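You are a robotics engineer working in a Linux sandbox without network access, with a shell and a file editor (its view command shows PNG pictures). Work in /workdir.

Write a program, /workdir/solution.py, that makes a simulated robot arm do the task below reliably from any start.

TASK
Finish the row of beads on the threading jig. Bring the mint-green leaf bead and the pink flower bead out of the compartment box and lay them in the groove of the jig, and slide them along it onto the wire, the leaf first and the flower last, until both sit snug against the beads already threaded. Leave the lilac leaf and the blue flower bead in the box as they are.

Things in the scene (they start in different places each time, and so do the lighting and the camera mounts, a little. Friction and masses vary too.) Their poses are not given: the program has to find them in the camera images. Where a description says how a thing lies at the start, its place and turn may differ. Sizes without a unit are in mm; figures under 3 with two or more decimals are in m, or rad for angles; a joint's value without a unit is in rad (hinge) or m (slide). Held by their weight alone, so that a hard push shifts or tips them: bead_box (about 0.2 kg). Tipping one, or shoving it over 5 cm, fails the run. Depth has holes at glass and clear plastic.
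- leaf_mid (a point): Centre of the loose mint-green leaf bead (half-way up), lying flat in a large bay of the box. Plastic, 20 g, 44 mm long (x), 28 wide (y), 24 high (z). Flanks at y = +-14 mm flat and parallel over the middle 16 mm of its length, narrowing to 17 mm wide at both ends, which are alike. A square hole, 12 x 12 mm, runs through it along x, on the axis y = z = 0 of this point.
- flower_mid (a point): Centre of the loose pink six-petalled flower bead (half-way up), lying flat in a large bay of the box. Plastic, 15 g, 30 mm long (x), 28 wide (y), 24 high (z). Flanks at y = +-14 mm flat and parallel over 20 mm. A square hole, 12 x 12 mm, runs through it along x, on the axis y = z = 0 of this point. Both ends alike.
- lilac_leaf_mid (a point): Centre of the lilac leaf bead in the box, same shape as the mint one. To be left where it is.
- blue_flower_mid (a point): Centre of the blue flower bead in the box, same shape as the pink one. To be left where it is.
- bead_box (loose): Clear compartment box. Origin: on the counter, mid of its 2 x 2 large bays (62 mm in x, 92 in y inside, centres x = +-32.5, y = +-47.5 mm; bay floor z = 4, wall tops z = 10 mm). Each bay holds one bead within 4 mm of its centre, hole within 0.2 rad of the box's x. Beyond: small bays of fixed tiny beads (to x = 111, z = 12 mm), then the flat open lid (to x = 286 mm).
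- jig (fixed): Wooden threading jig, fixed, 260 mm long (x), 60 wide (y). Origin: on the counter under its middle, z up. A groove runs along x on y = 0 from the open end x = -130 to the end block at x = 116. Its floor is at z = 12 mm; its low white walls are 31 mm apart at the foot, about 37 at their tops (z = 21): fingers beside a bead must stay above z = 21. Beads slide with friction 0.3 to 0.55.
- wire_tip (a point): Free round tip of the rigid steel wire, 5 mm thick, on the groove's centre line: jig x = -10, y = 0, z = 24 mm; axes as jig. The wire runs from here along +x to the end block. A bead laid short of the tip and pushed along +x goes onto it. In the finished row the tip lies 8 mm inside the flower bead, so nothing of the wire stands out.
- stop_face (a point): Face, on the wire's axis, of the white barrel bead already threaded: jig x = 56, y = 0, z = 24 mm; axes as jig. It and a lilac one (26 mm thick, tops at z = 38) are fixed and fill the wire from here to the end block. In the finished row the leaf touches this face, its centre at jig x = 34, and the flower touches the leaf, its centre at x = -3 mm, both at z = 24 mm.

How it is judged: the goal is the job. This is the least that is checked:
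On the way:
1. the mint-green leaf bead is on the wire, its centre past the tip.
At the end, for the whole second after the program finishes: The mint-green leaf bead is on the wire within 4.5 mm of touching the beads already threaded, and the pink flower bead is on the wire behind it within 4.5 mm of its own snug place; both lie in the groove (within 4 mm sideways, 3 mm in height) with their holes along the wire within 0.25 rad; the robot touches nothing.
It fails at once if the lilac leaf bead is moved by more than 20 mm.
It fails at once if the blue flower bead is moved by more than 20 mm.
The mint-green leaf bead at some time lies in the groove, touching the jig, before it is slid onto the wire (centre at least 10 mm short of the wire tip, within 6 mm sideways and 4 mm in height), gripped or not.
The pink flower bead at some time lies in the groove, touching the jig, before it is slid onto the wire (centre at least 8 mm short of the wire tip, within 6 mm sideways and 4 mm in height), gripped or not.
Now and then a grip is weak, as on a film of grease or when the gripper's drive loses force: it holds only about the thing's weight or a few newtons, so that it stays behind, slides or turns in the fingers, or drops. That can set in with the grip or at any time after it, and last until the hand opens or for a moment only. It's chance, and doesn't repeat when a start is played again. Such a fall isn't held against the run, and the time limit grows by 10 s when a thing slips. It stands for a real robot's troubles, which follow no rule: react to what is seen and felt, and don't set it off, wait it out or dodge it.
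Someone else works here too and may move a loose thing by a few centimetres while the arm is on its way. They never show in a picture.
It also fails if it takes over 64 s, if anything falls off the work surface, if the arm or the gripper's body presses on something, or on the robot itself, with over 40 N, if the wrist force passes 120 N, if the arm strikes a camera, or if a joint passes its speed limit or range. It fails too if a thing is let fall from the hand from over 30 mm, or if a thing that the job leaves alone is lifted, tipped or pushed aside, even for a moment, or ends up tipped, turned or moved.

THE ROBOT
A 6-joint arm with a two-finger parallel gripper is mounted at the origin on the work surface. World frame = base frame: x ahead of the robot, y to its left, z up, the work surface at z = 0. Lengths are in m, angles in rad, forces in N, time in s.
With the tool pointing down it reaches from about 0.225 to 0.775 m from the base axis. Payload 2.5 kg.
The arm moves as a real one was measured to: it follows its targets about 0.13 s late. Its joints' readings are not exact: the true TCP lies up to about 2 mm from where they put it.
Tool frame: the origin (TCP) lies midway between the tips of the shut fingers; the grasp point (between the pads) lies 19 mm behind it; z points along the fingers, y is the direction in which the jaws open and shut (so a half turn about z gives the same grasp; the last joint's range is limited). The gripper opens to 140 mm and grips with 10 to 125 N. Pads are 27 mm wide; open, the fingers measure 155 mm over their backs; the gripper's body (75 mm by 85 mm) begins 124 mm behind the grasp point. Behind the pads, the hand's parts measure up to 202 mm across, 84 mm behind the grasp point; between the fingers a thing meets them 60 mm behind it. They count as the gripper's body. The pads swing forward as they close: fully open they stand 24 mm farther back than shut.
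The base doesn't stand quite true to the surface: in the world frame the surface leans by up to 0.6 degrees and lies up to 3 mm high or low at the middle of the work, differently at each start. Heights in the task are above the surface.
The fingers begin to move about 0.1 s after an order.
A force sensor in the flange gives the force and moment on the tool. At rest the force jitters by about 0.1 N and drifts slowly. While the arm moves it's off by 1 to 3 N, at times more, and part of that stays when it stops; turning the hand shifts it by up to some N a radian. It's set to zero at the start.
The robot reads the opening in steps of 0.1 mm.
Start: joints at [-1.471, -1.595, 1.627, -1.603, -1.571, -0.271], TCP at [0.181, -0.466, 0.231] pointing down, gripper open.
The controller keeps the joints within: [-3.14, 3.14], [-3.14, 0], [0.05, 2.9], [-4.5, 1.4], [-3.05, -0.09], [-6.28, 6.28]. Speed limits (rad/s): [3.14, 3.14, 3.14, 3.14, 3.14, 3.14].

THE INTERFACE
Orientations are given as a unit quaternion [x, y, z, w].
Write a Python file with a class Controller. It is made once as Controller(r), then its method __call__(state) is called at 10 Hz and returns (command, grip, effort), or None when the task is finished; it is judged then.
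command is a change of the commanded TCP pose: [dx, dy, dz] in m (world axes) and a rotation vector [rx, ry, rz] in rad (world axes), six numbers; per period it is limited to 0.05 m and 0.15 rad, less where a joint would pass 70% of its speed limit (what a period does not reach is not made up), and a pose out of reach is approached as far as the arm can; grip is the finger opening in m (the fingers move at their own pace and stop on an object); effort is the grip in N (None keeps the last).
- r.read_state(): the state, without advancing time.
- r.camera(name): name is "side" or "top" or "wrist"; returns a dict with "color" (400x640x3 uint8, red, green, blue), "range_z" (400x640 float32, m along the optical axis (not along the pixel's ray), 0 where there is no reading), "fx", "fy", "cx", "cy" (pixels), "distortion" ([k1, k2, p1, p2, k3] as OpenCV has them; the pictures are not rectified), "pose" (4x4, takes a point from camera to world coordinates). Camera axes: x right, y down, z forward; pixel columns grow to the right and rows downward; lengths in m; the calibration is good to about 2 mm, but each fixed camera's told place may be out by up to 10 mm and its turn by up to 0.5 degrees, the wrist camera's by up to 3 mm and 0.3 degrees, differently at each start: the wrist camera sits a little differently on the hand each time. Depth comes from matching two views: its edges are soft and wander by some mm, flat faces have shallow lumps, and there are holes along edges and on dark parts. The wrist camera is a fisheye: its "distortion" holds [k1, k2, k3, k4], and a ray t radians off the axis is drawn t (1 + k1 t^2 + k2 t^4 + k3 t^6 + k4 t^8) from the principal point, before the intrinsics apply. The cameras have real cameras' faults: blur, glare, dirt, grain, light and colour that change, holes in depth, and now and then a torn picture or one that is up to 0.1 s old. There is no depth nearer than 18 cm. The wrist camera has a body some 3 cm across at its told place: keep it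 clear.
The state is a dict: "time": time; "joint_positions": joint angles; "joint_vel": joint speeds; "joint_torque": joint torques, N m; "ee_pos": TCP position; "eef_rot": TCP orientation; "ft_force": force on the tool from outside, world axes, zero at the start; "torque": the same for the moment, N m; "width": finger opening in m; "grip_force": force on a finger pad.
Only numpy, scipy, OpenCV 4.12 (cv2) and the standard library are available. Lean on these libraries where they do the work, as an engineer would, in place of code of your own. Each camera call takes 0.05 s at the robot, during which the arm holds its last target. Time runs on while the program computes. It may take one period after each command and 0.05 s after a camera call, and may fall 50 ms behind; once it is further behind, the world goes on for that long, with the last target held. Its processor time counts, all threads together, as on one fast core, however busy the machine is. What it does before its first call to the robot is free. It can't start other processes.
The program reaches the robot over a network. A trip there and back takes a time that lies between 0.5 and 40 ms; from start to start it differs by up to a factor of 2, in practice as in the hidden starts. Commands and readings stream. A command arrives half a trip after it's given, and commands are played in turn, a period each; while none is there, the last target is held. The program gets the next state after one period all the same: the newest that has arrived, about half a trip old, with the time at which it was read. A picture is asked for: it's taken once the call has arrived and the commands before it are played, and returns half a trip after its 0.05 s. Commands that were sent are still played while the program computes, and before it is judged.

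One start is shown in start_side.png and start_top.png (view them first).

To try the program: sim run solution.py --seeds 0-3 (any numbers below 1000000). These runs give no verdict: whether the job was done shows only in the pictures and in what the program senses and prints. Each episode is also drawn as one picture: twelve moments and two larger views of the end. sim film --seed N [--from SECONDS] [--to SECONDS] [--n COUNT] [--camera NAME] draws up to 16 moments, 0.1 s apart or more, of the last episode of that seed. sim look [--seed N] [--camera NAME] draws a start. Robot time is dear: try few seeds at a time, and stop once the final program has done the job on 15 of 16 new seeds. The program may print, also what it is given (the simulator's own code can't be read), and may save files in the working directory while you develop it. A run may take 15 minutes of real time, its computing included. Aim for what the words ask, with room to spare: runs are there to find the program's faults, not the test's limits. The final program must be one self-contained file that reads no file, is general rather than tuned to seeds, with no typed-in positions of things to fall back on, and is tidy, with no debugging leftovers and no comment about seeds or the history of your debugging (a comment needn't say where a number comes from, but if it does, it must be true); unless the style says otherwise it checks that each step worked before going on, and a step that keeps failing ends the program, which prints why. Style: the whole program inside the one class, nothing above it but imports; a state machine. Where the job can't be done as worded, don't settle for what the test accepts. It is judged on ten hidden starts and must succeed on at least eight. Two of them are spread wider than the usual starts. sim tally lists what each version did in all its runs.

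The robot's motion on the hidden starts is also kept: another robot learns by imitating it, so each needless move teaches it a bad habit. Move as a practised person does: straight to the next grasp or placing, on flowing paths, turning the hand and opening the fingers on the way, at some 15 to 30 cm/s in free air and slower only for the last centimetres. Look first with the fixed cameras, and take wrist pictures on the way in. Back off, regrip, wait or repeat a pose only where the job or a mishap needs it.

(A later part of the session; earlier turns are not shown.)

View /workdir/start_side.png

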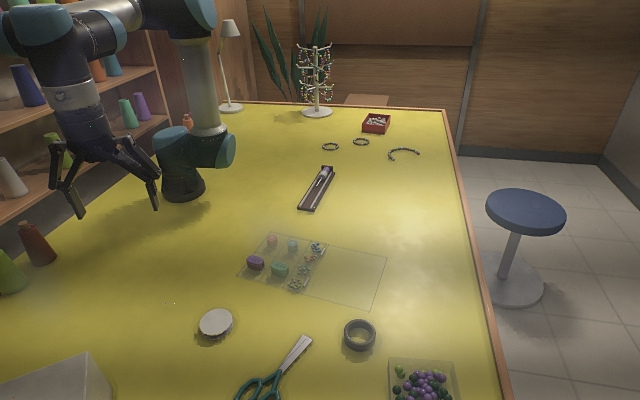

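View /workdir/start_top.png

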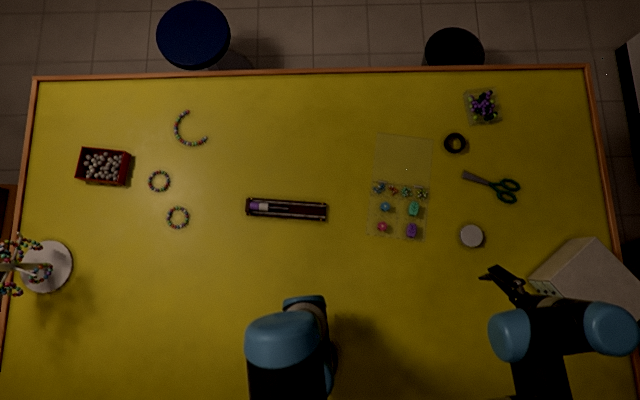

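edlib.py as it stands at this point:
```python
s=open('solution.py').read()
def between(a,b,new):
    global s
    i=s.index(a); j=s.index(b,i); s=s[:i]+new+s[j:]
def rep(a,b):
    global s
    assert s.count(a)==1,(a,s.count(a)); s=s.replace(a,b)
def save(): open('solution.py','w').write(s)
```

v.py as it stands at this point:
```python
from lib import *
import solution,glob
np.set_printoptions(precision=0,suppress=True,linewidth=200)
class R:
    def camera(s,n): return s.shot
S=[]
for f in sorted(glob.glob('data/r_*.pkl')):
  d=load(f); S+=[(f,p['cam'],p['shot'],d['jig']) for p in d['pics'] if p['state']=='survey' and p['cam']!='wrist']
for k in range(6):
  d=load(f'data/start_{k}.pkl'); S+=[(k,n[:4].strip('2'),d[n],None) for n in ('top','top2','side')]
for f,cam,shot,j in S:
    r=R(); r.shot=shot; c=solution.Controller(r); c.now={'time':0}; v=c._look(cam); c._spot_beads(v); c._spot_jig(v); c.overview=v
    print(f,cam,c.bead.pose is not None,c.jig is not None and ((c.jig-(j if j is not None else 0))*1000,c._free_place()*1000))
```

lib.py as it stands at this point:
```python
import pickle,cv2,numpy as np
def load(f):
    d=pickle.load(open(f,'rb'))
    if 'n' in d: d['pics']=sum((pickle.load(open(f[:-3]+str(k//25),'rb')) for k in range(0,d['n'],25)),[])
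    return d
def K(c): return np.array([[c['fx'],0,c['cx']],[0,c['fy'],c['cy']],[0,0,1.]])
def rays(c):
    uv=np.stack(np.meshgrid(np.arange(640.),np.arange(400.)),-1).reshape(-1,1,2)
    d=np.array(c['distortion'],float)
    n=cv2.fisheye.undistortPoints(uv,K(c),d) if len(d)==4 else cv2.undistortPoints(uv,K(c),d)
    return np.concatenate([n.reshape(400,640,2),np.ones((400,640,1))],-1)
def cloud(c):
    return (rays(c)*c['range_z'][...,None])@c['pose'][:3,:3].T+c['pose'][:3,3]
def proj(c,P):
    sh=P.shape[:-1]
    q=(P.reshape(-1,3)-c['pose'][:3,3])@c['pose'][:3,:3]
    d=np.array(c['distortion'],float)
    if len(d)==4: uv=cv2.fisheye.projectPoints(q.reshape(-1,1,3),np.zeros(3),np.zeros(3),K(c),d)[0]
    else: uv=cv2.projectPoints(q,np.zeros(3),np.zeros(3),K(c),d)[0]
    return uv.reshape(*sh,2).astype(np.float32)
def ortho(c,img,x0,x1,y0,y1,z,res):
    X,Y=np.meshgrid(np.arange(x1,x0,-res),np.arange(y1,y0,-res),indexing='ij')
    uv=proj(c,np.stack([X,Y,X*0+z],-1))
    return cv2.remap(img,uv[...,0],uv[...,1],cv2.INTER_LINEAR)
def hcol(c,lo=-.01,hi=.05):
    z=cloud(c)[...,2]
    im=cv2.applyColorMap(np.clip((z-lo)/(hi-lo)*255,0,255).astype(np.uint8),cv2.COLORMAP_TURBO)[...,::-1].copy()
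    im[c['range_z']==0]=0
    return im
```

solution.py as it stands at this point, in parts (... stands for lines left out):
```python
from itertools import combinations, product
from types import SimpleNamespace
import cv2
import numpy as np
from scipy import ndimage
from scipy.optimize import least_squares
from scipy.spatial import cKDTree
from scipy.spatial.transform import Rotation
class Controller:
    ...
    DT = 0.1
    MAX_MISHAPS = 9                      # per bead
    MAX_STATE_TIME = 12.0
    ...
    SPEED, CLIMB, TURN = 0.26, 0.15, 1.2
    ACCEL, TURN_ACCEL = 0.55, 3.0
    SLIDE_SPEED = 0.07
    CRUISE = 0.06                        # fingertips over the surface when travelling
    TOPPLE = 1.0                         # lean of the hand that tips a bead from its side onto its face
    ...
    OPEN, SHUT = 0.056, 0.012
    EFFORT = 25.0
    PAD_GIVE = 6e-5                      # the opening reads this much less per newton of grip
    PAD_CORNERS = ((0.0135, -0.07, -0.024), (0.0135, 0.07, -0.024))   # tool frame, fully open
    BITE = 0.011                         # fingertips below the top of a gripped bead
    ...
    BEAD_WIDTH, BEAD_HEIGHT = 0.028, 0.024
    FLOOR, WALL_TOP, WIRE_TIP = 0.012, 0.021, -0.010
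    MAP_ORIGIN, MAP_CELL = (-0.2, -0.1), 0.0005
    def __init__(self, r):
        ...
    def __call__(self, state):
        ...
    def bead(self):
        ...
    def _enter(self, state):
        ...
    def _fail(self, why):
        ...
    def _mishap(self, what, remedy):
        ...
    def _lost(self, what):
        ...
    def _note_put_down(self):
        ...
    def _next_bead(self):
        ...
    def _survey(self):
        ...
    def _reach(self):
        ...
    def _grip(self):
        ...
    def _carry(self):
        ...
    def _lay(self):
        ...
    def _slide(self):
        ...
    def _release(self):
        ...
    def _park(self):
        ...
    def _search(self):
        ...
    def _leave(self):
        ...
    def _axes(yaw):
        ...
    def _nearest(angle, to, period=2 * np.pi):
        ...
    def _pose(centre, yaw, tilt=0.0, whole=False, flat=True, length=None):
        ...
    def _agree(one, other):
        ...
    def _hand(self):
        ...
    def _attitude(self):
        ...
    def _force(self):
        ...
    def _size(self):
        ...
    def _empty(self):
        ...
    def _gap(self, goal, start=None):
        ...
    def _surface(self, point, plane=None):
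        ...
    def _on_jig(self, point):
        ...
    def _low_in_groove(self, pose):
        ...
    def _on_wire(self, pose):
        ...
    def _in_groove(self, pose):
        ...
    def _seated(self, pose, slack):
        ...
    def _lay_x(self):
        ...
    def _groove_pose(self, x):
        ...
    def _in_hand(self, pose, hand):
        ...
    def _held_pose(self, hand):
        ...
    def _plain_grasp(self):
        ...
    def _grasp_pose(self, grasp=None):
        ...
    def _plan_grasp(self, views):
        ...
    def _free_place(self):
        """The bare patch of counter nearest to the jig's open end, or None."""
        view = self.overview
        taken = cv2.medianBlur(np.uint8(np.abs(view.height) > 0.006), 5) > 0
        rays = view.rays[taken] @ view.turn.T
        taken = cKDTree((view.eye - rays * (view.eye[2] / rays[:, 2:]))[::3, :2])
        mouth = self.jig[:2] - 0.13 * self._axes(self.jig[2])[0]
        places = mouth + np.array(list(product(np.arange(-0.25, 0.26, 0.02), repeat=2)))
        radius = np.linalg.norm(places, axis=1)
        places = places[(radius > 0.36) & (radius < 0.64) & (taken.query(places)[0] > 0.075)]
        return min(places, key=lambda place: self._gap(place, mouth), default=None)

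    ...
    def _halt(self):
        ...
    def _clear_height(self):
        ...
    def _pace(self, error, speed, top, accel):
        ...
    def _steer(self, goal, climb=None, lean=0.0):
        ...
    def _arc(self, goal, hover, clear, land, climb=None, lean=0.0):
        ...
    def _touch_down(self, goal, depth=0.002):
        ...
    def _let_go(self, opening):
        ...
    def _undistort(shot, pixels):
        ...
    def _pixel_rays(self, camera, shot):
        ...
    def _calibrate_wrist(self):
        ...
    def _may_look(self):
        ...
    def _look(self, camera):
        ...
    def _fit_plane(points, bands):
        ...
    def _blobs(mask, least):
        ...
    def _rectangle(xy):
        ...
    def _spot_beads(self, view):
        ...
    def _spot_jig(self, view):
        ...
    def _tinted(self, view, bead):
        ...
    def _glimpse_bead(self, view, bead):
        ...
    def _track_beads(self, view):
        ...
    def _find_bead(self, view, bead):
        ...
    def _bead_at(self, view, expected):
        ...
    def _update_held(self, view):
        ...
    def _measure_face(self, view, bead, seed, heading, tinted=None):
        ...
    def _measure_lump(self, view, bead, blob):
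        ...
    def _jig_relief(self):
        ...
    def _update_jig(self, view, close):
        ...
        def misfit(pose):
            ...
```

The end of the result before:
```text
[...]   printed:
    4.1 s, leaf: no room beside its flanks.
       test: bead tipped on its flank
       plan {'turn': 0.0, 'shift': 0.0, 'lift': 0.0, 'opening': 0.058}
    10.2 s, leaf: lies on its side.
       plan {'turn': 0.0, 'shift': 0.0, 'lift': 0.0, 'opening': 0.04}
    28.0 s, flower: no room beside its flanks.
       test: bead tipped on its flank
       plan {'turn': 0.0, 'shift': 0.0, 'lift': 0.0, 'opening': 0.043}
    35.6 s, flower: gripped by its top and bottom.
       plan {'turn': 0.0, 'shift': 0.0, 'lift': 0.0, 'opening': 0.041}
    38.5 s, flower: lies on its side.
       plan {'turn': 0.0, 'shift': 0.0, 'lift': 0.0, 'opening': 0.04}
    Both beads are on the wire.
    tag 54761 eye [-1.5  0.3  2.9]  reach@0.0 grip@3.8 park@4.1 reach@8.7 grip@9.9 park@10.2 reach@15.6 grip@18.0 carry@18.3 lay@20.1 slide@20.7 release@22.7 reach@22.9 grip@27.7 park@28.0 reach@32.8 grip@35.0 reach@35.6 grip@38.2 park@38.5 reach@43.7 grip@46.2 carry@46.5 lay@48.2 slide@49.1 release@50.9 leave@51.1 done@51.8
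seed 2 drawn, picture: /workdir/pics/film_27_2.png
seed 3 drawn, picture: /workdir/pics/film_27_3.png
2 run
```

```bash
cd /workdir; cat > ed.py <<'E'
from edlib import *
rep('''        taken = cv2.medianBlur(np.uint8(np.abs(view.height) > 0.006), 5) > 0
''','''        taken = cv2.medianBlur(np.uint8((np.abs(view.height) > 0.008) | (np.abs(view.hue - 60) > 25)), 5) > 0
''')
save()
E
python3 ed.py; python3 v.py | grep top | cut -c1-100 | tail -14
cat > hook_mix.py <<'E'

def _hook(s, out):
    if not s.todo: return
    b = s.bead; b.k = getattr(b, 'k', {}); mode = s.mode = getattr(s, 'mode', int(s.eye_shift[0] > -0.0005 or s.jig[0] > .55))
    b.k[s.state] = b.k.get(s.state, 0) + 1
    if s.state == 'reach' and 'moved' not in b.k and b.pose.whole and s._gap(b.pose.centre) < .07:
        b.k['moved'] = 1; d = np.array([.02, .035] if mode else [-.005, -.04]) @ s._axes(s._grasp_pose()[3])
        b.pose.centre = b.pose.centre + np.r_[d, 0]; print('   test: estimate displaced', mode)
    if s.state == 'carry' and 'drop' not in b.k and s._gap(s._groove_pose(s._lay_x())) < (.03 if b.lobes == 2 else .012):
        b.k['drop'] = 1; s.force_open = 2; print('   test: drop')
    if s.state == 'slide' and b.k['slide'] == (5 if b.lobes == 2 else 1):
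        s.force_open = (7 if b.lobes == 2 else 5) if mode else 2; print('   test: slip in groove')
    if getattr(s, 'force_open', 0):
        s.force_open -= 1; return out[0], 0.032, out[2]
Controller.hook = _hook
E
cat solution.py devtail.py hook_mix.py > dev.py; sim run dev.py --seeds 13-15
```

```text
data/r_60390.pkl top True (array([8., 7., 2.]), array([561., -71.]))
data/r_61183.pkl top True (array([ 9., 13., 14.]), array([401., -31.]))
0 top True (array([ 523.,   55., 1720.]), array([432., -64.]))
0 top True (array([ 524.,   59., 1702.]), array([431., -60.]))
1 top True (array([ 496.,  103., 1371.]), array([380., -55.]))
1 top True (array([ 497.,  102., 1384.]), array([403., -95.]))
2 top True (array([ 649.,  125., 1308.]), array([565., -71.]))
2 top True (array([ 647.,  123., 1305.]), array([563., -73.]))
3 top True (array([ 456.,  215., 1357.]), array([378.,  18.]))
3 top True (array([ 456.,  217., 1370.]), array([440.,  -1.]))
4 top True (array([ 552.,  199., 1516.]), array([ 434., -141.]))
4 top True (array([ 552.,  198., 1526.]), array([416., -42.]))
5 top True (array([ 437.,  187., 1306.]), array([393., -29.]))
5 top True (array([ 437.,  191., 1293.]), array([392., -24.]))
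seed 13: stopped at 20.27 s: the force at the wrist passed 120 N (20.27 s)
  peaks (forces smoothed over 0.04 s; joint_speed as a share of its limit): {'wrist_N': 121.83, 'joint_speed': 0.21}
  printed:
       test: estimate displaced 0
       test: drop
    6.5 s, leaf: slipped out of the fingers.
       plan {'turn': 0.0, 'shift': 0.0, 'lift': 0.0, 'opening': 0.04}
       test: slip in groove
    11.0 s, leaf: not yet snug on the wire.
       plan {'turn': 0.0, 'shift': 0.0, 'lift': 0.0, 'opening': 0.04}
       test: estimate displaced 0
       test: drop
seed 14: ran (41.69 s)
  peaks (forces smoothed over 0.04 s; joint_speed as a share of its limit): {'wrist_N': 95.25, 'joint_speed': 0.45}
  printed:
       test: estimate displaced 1
       test: drop
    6.5 s, leaf: slipped out of the fingers.
       plan {'turn': 0.0, 'shift': 0.0, 'lift': 0.0, 'opening': 0.061}
    10.2 s, leaf: lies on its side.
       plan {'turn': 0.0, 'shift': 0.0, 'lift': 0.0, 'opening': 0.04}
       test: slip in groove
    21.7 s, leaf: stayed behind in the groove.
       plan {'turn': 0.0, 'shift': 0.0, 'lift': 0.0, 'opening': 0.04}
       test: estimate displaced 1
       test: drop
    32.5 s, flower: slipped out of the fingers.
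       plan {'turn': 0.0, 'shift': 0.0, 'lift': 0.0, 'opening': 0.04}
       test: slip in groove
    35.1 s, flower: stayed behind in the groove.
       plan {'turn': 0.0, 'shift': 0.0, 'lift': 0.0, 'opening': 0.04}
    Both beads are on the wire.
    tag 54441 eye [-2.1 -1.   1.5]  reach@0.0 grip@3.5 carry@3.9 search@6.5 reach@6.8 grip@9.8 park@10.2 reach@15.2 grip@17.6 carry@17.9 lay@19.7 slide@20.3 search@21.7 reach@22.3 grip@23.8 slide@24.1 release@25.7 reach@25.9 grip@29.8 carry@30.2 lay@32.3 search@32.5 reach@32.8 grip@34.0 slide@34.3 search@35.1 reach@35.7 grip@37.1 slide@37.5 release@39.4 leave@39.5 done@40.2
seed 15: stopped at 21.74 s: the force at the wrist passed 120 N (21.74 s)
  peaks (forces smoothed over 0.04 s; joint_speed as a share of its limit): {'wrist_N': 121.39, 'joint_speed': 0.39}
  printed:
       test: estimate displaced 1
       test: drop
    6.5 s, leaf: slipped out of the fingers.
       plan {'turn': 0.0, 'shift': 0.0, 'lift': 0.0, 'opening': 0.04}
       test: slip in groove
    12.2 s, leaf: stayed behind in the groove.
       plan {'turn': 0.0, 'shift': 0.0, 'lift': 0.0, 'opening': 0.04}
       test: estimate displaced 1
       test: drop
    21.7 s, flower: slipped out of the fingers.
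seed 13 drawn, picture: /workdir/pics/film_30_13.png
seed 14 drawn, picture: /workdir/pics/film_30_14.png
seed 15 drawn, picture: /workdir/pics/film_30_15.png
3 run
```

```bash
cd /workdir; sim film --seed 13 --from 19.4 --to 20.3 --n 8 --camera wrist; python3 - <<'E'
from lib import *
d=load('data/r_54441.pkl')
for l in d['log']:
    if np.linalg.norm(l['st']['ft_force'])>18: print(l['st']['time'],l['state'],l['st']['ft_force'])
E
python3 an.py 54441 31.7 33.0 | cut -c1-140;  python3 an.py 54441 5.6 7 | cut -c1-140; python3 an.py 54441 0.9 3.6 | cut -c1-140
```

```text
picture: /workdir/pics/part_1_13.png
6.6167 search [10.2506374   3.91831034 20.7048218 ]
6.7167 search [19.95110142  7.88951829 52.80470033]
32.5333 search [-24.67525476  -1.37406903  70.25976691]
32.6333 search [-30.60336885  -3.15232445  75.38620018]
31.76 carry   cmd [-79.4  19.6  58.4] 1.76 ee [-135.3   46.4   58.4] F [-0.1 -0.6 -0.4] w 26.5 g 25 cpu 0
31.86 carry   cmd [-61.7  11.0  55.5] 1.71 ee [-111.9   35.0   58.4] F [ 2.7  0.4 -2.1] w 26.5 g 25 cpu 1
31.96 carry   cmd [-49.0   4.9  51.8] 1.70 ee [-89.3  24.0  58.3] F [ 0.4 -1.1  1.1] w 26.5 g 25 cpu 0
32.06 carry   cmd [-41.2   1.1  49.1] 1.70 ee [-69.9  14.7  56.4] F [ 1.6 -0.0 -1.1] w 26.5 g 25 cpu 1
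32.16 carry   cmd [-39.0   0.0  39.3] 1.70 ee [-55.1   7.7  53.3] F [ 1.4 -1.2 -0.1] w 31.9 g 0 cpu 24
   32.16 wrist carry AT None
32.33 lay     cmd [-39.0   0.0  30.7] 1.70 ee [-42.3   1.6  48.9] F [ 1.3 -0.5  0.8] w 32.0 g 0 cpu 0
32.43 lay     cmd [-39.0   0.0  27.3] 1.70 ee [-40.0   0.4  42.7] F [ 2.0 -0.0  0.0] w 15.9 g 0 cpu 0
32.53 search  cmd [-39.0   0.0  44.2] 1.70 ee [-39.4  -1.2  37.0] F [ 1.9 24.6 70.3] w 12.1 g 35 cpu 0
32.63 search  cmd [-39.4  -1.2  54.2] 1.70 ee [-39.3  -1.8  37.0] F [ 0.9 30.8 75.4] w 12.1 g 38 cpu 0
32.73 search  cmd [-39.4  -1.2  58.4] 1.70 ee [-39.0  -0.3  40.4] F [ 2.0  0.4 -2.7] w 28.2 g 0 cpu 0
32.83 reach   cmd [-46.5  -0.3  55.3] 1.70 ee [-39.3  -0.9  49.7] F [ 0.9 -0.4 -0.9] w 53.2 g 0 cpu 49
   32.83 wrist search flower [-49.1  -0.8  23.9] W yaw 1.73 tilt 0.01 L 30.9 W 0.0 rel [ -9.8   0.3 -27.7] h 23.9
5.66 carry   cmd [-114.7   56.4   60.0] 1.36 ee [-168.1   89.6   60.1] F [ 0.5  0.1 -1.7] w 26.5 g 24 cpu 0
5.76 carry   cmd [-92.7  42.6  60.0] 1.45 ee [-146.1   75.7   60.1] F [ 1.8 -1.0  1.1] w 26.5 g 24 cpu 0
5.86 carry   cmd [-70.7  28.7  60.0] 1.55 ee [-124.1   61.8   60.1] F [ 0.7  0.2 -1.0] w 26.5 g 24 cpu 0
5.96 carry   cmd [-55.9  15.0  55.3] 1.63 ee [-102.1   48.0   60.1] F [ 2.0  1.0 -0.6] w 26.5 g 24 cpu 96
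   5.96 wrist carry AT [-95.8  44.3  59.0] part yaw 1.44 tilt 0.02 L 43.9 W 0.0 rel [ 0.8  0.0 -1.1] h 58.9
   5.96 JIG [ 0.1 -0.2] -0.002 False
6.14 carry   cmd [-47.6   4.2  51.0] 1.68 ee [-72.6  29.5  59.6] F [-0.3  0.8 -1.1] w 26.5 g 24 cpu 0
6.24 carry   cmd [-44.7  -1.9  48.1] 1.70 ee [-61.6  19.6  57.0] F [ 1.5 -1.3 -0.2] w 31.9 g 0 cpu 0
6.34 carry   cmd [-45.6  -2.0  38.1] 1.70 ee [-51.9   8.9  53.0] F [ 1.5  0.7 -1.0] w 32.0 g 0 cpu 68
   6.34 wrist carry AT None
   6.34 JIG [0.0 0.0] 0.000 True
6.52 search  cmd [-45.6  -2.0  35.3] 1.70 ee [-45.3  -1.0  47.9] F [ 1.2 -1.5  0.8] w 12.1 g 0 cpu 0
6.62 search  cmd [-45.6  -2.0  39.5] 1.70 ee [-45.3  -3.4  43.1] F [  2.5 -10.7  20.7] w 11.9 g 11 cpu 0
6.72 search  cmd [-45.6  -2.0  51.0] 1.70 ee [-45.5  -7.6  42.7] F [  5.2 -20.8  52.8] w 27.9 g 28 cpu 0
6.82 reach   cmd [-44.5   5.1  56.7] 1.70 ee [-45.4  -4.2  42.8] F [-0.3  0.5 -3.6] w 53.0 g 0 cpu 47
   6.82 wrist search leaf [-38.8  40.7  23.5] part yaw 1.70 tilt 0.76 L 22.8 W 0.0 rel [  6.7  43.4 -19.3] h 23.2
7.00 reach   cmd [-43.4  19.3  58.7] 1.70 ee [-45.5  -1.7  50.3] F [ 1.1 -0.7 -0.3] w 56.0 g 0 cpu 42
   7.00 wrist reach leaf [-42.3  61.1  15.3] part yaw 1.70 tilt 0.07 L 41.9 W 0.0 rel [  3.0  62.0 -36.3] h 15.1
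   7.00 wrist reach flower None
0.95 reach   cmd [-502.0  363.6  107.5] -0.51 ee [-535.3  416.7  143.8] F [ 1.1 -0.5  0.2] w 56.0 g 0 cpu 0
1.05 reach   cmd [-488.4  341.4   92.4] -0.44 ee [-521.8  394.6  128.8] F [-0.6 -0.3 -0.1] w 56.0 g 0 cpu 0
1.15 reach   cmd [-478.2  317.8   77.7] -0.41 ee [-508.2  372.4  113.7] F [-0.9  1.0 -0.6] w 56.0 g 0 cpu 70
   1.15 wrist reach leaf [-459.3  274.1   16.8] W yaw -0.49 tilt 0.02 L 43.9 W 0.0 rel [ 45.5  92.7 -92.6] h 15.9
   1.15 wrist reach flower [-399.6  174.4   16.7] W yaw -0.33 tilt 0.01 L 29.1 W 0.0 rel [ 88.0 200.9 -92.2] h 15.9
1.33 reach   cmd [-467.6  294.0   70.2] -0.42 ee [-489.6  342.7   93.3] F [-0.2  1.7  0.4] w 56.0 g 0 cpu 0
1.43 reach   cmd [-458.0  272.6   62.9] -0.46 ee [-482.2  325.6   83.3] F [-0.3  0.8  1.0] w 56.0 g 0 cpu 0
1.53 reach   cmd [-450.7  256.2   55.6] -0.49 ee [-472.3  303.5   73.9] F [-0.7 -0.7 -1.2] w 56.0 g 0 cpu 0
1.63 reach   cmd [-445.6  244.8   49.4] -0.49 ee [-462.6  281.8   66.1] F [ 0.9 -1.5 -1.3] w 56.0 g 0 cpu 1
1.73 reach   cmd [-442.8  238.4   45.3] -0.49 ee [-454.3  263.7   58.7] F [-1.3 -0.2 -0.8] w 56.0 g 0 cpu 1
1.83 reach   cmd [-442.7  238.6   48.3] -0.45 ee [-448.2  250.4   52.2] F [-0.7 -2.0 -0.5] w 56.0 g 0 cpu 128
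   1.83 wrist reach leaf [-456.2  271.6   16.9] part yaw -0.29 tilt 0.02 L 44.9 W 0.0 rel [-14.1 -21.3 -34.0] h 16.0
   1.83 wrist reach flower [-398.8  173.5   16.9] W yaw -0.30 tilt 0.02 L 29.5 W 0.0 rel [ 32.9  82.3 -33.6] h 16.0
2.02 reach   cmd [-445.4  245.4   53.4] -0.37 ee [-443.0  239.5   46.0] F [ 0.2 -0.4 -0.9] w 56.0 g 0 cpu 0
2.12 reach   cmd [-450.9  258.8   51.5] -0.31 ee [-442.9  239.3   47.5] F [ 0.4 -0.9 -1.1] w 56.0 g 0 cpu 0
2.22 reach   cmd [-454.7  268.0   47.0] -0.29 ee [-444.7  243.7   51.1] F [ 1.4 -1.3  1.3] w 56.0 g 0 cpu 0
2.32 reach   cmd [-458.5  272.9   44.9] -0.29 ee [-449.0  253.7   51.6] F [0.5 0.3 0.7] w 56.0 g 0 cpu 100
   2.32 wrist reach leaf [-458.8  273.3   16.9] part yaw -0.29 tilt 0.01 L 45.0 W 0.0 rel [-11.3 -15.3 -34.2] h 16.0
   2.32 wrist reach flower [-398.3  173.5   16.8] W yaw -0.30 tilt 0.02 L 29.5 W 0.0 rel [ 51.0  83.4 -33.8] h 15.9
2.49 reach   cmd [-458.9  273.1   43.1] -0.33 ee [-454.4  266.9   47.5] F [ 0.7 -0.9 -0.6] w 56.0 g 0 cpu 90
   2.49 wrist reach leaf [-458.9  273.1   16.9] W yaw -0.47 tilt 0.01 L 44.9 W 0.0 rel [ -3.2  -5.7 -30.2] h 15.9
   2.49 wrist reach flower [-398.8  173.5   16.8] W yaw -0.31 tilt 0.01 L 29.5 W 0.0 rel [ 62.4  90.4 -29.8] h 15.9
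2.67 reach   cmd [-459.0  273.4   43.1] -0.41 ee [-458.1  272.4   45.0] F [ 0.1 -0.5 -0.3] w 56.0 g 0 cpu 123
   2.67 wrist reach leaf [-459.0  273.4   17.0] W yaw -0.48 tilt 0.01 L 44.9 W 0.0 rel [ -0.5  -0.9 -27.8] h 16.0
   2.67 wrist reach flower [-398.8  173.8   16.9] W yaw -0.31 tilt 0.01 L 29.4 W 0.0 rel [ 64.6  95.4 -27.4] h 15.9
2.86 reach   cmd [-459.0  273.4   43.0] -0.46 ee [-458.8  273.1   43.2] F [ 0.4 -0.0 -0.3] w 56.0 g 0 cpu 0
2.96 reach   cmd [-459.0  273.4   35.8] -0.48 ee [-458.9  273.3   43.1] F [0.7 0.6 0.1] w 56.0 g 0 cpu 0
3.06 reach   cmd [-459.0  273.4   28.8] -0.48 ee [-459.1  273.3   42.6] F [-0.1  0.1  0.0] w 56.0 g 0 cpu 1
3.16 reach   cmd [-459.0  273.4   21.8] -0.48 ee [-459.1  273.3   38.1] F [ 1.0 -1.4  0.8] w 56.0 g 0 cpu 2
3.26 reach   cmd [-459.0  273.4   18.0] -0.48 ee [-459.0  273.3   31.5] F [ 0.6 -0.5 -0.3] w 56.0 g 0 cpu 0
3.36 reach   cmd [-459.0  273.4   18.0] -0.48 ee [-459.0  273.4   24.8] F [ 0.1 -0.4 -0.1] w 56.0 g 0 cpu 1
3.46 grip    cmd [-459.0  273.4   18.0] -0.48 ee [-458.9  273.4   20.1] F [ 0.1 -0.4 -0.3] w 56.0 g 0 cpu 0
3.56 grip    cmd [-459.0  273.4   18.0] -0.48 ee [-458.9  273.5   18.3] F [ 0.1 -0.0 -0.0] w 56.0 g 0 cpu 0
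```

View /workdir/pics/part_1_13.png

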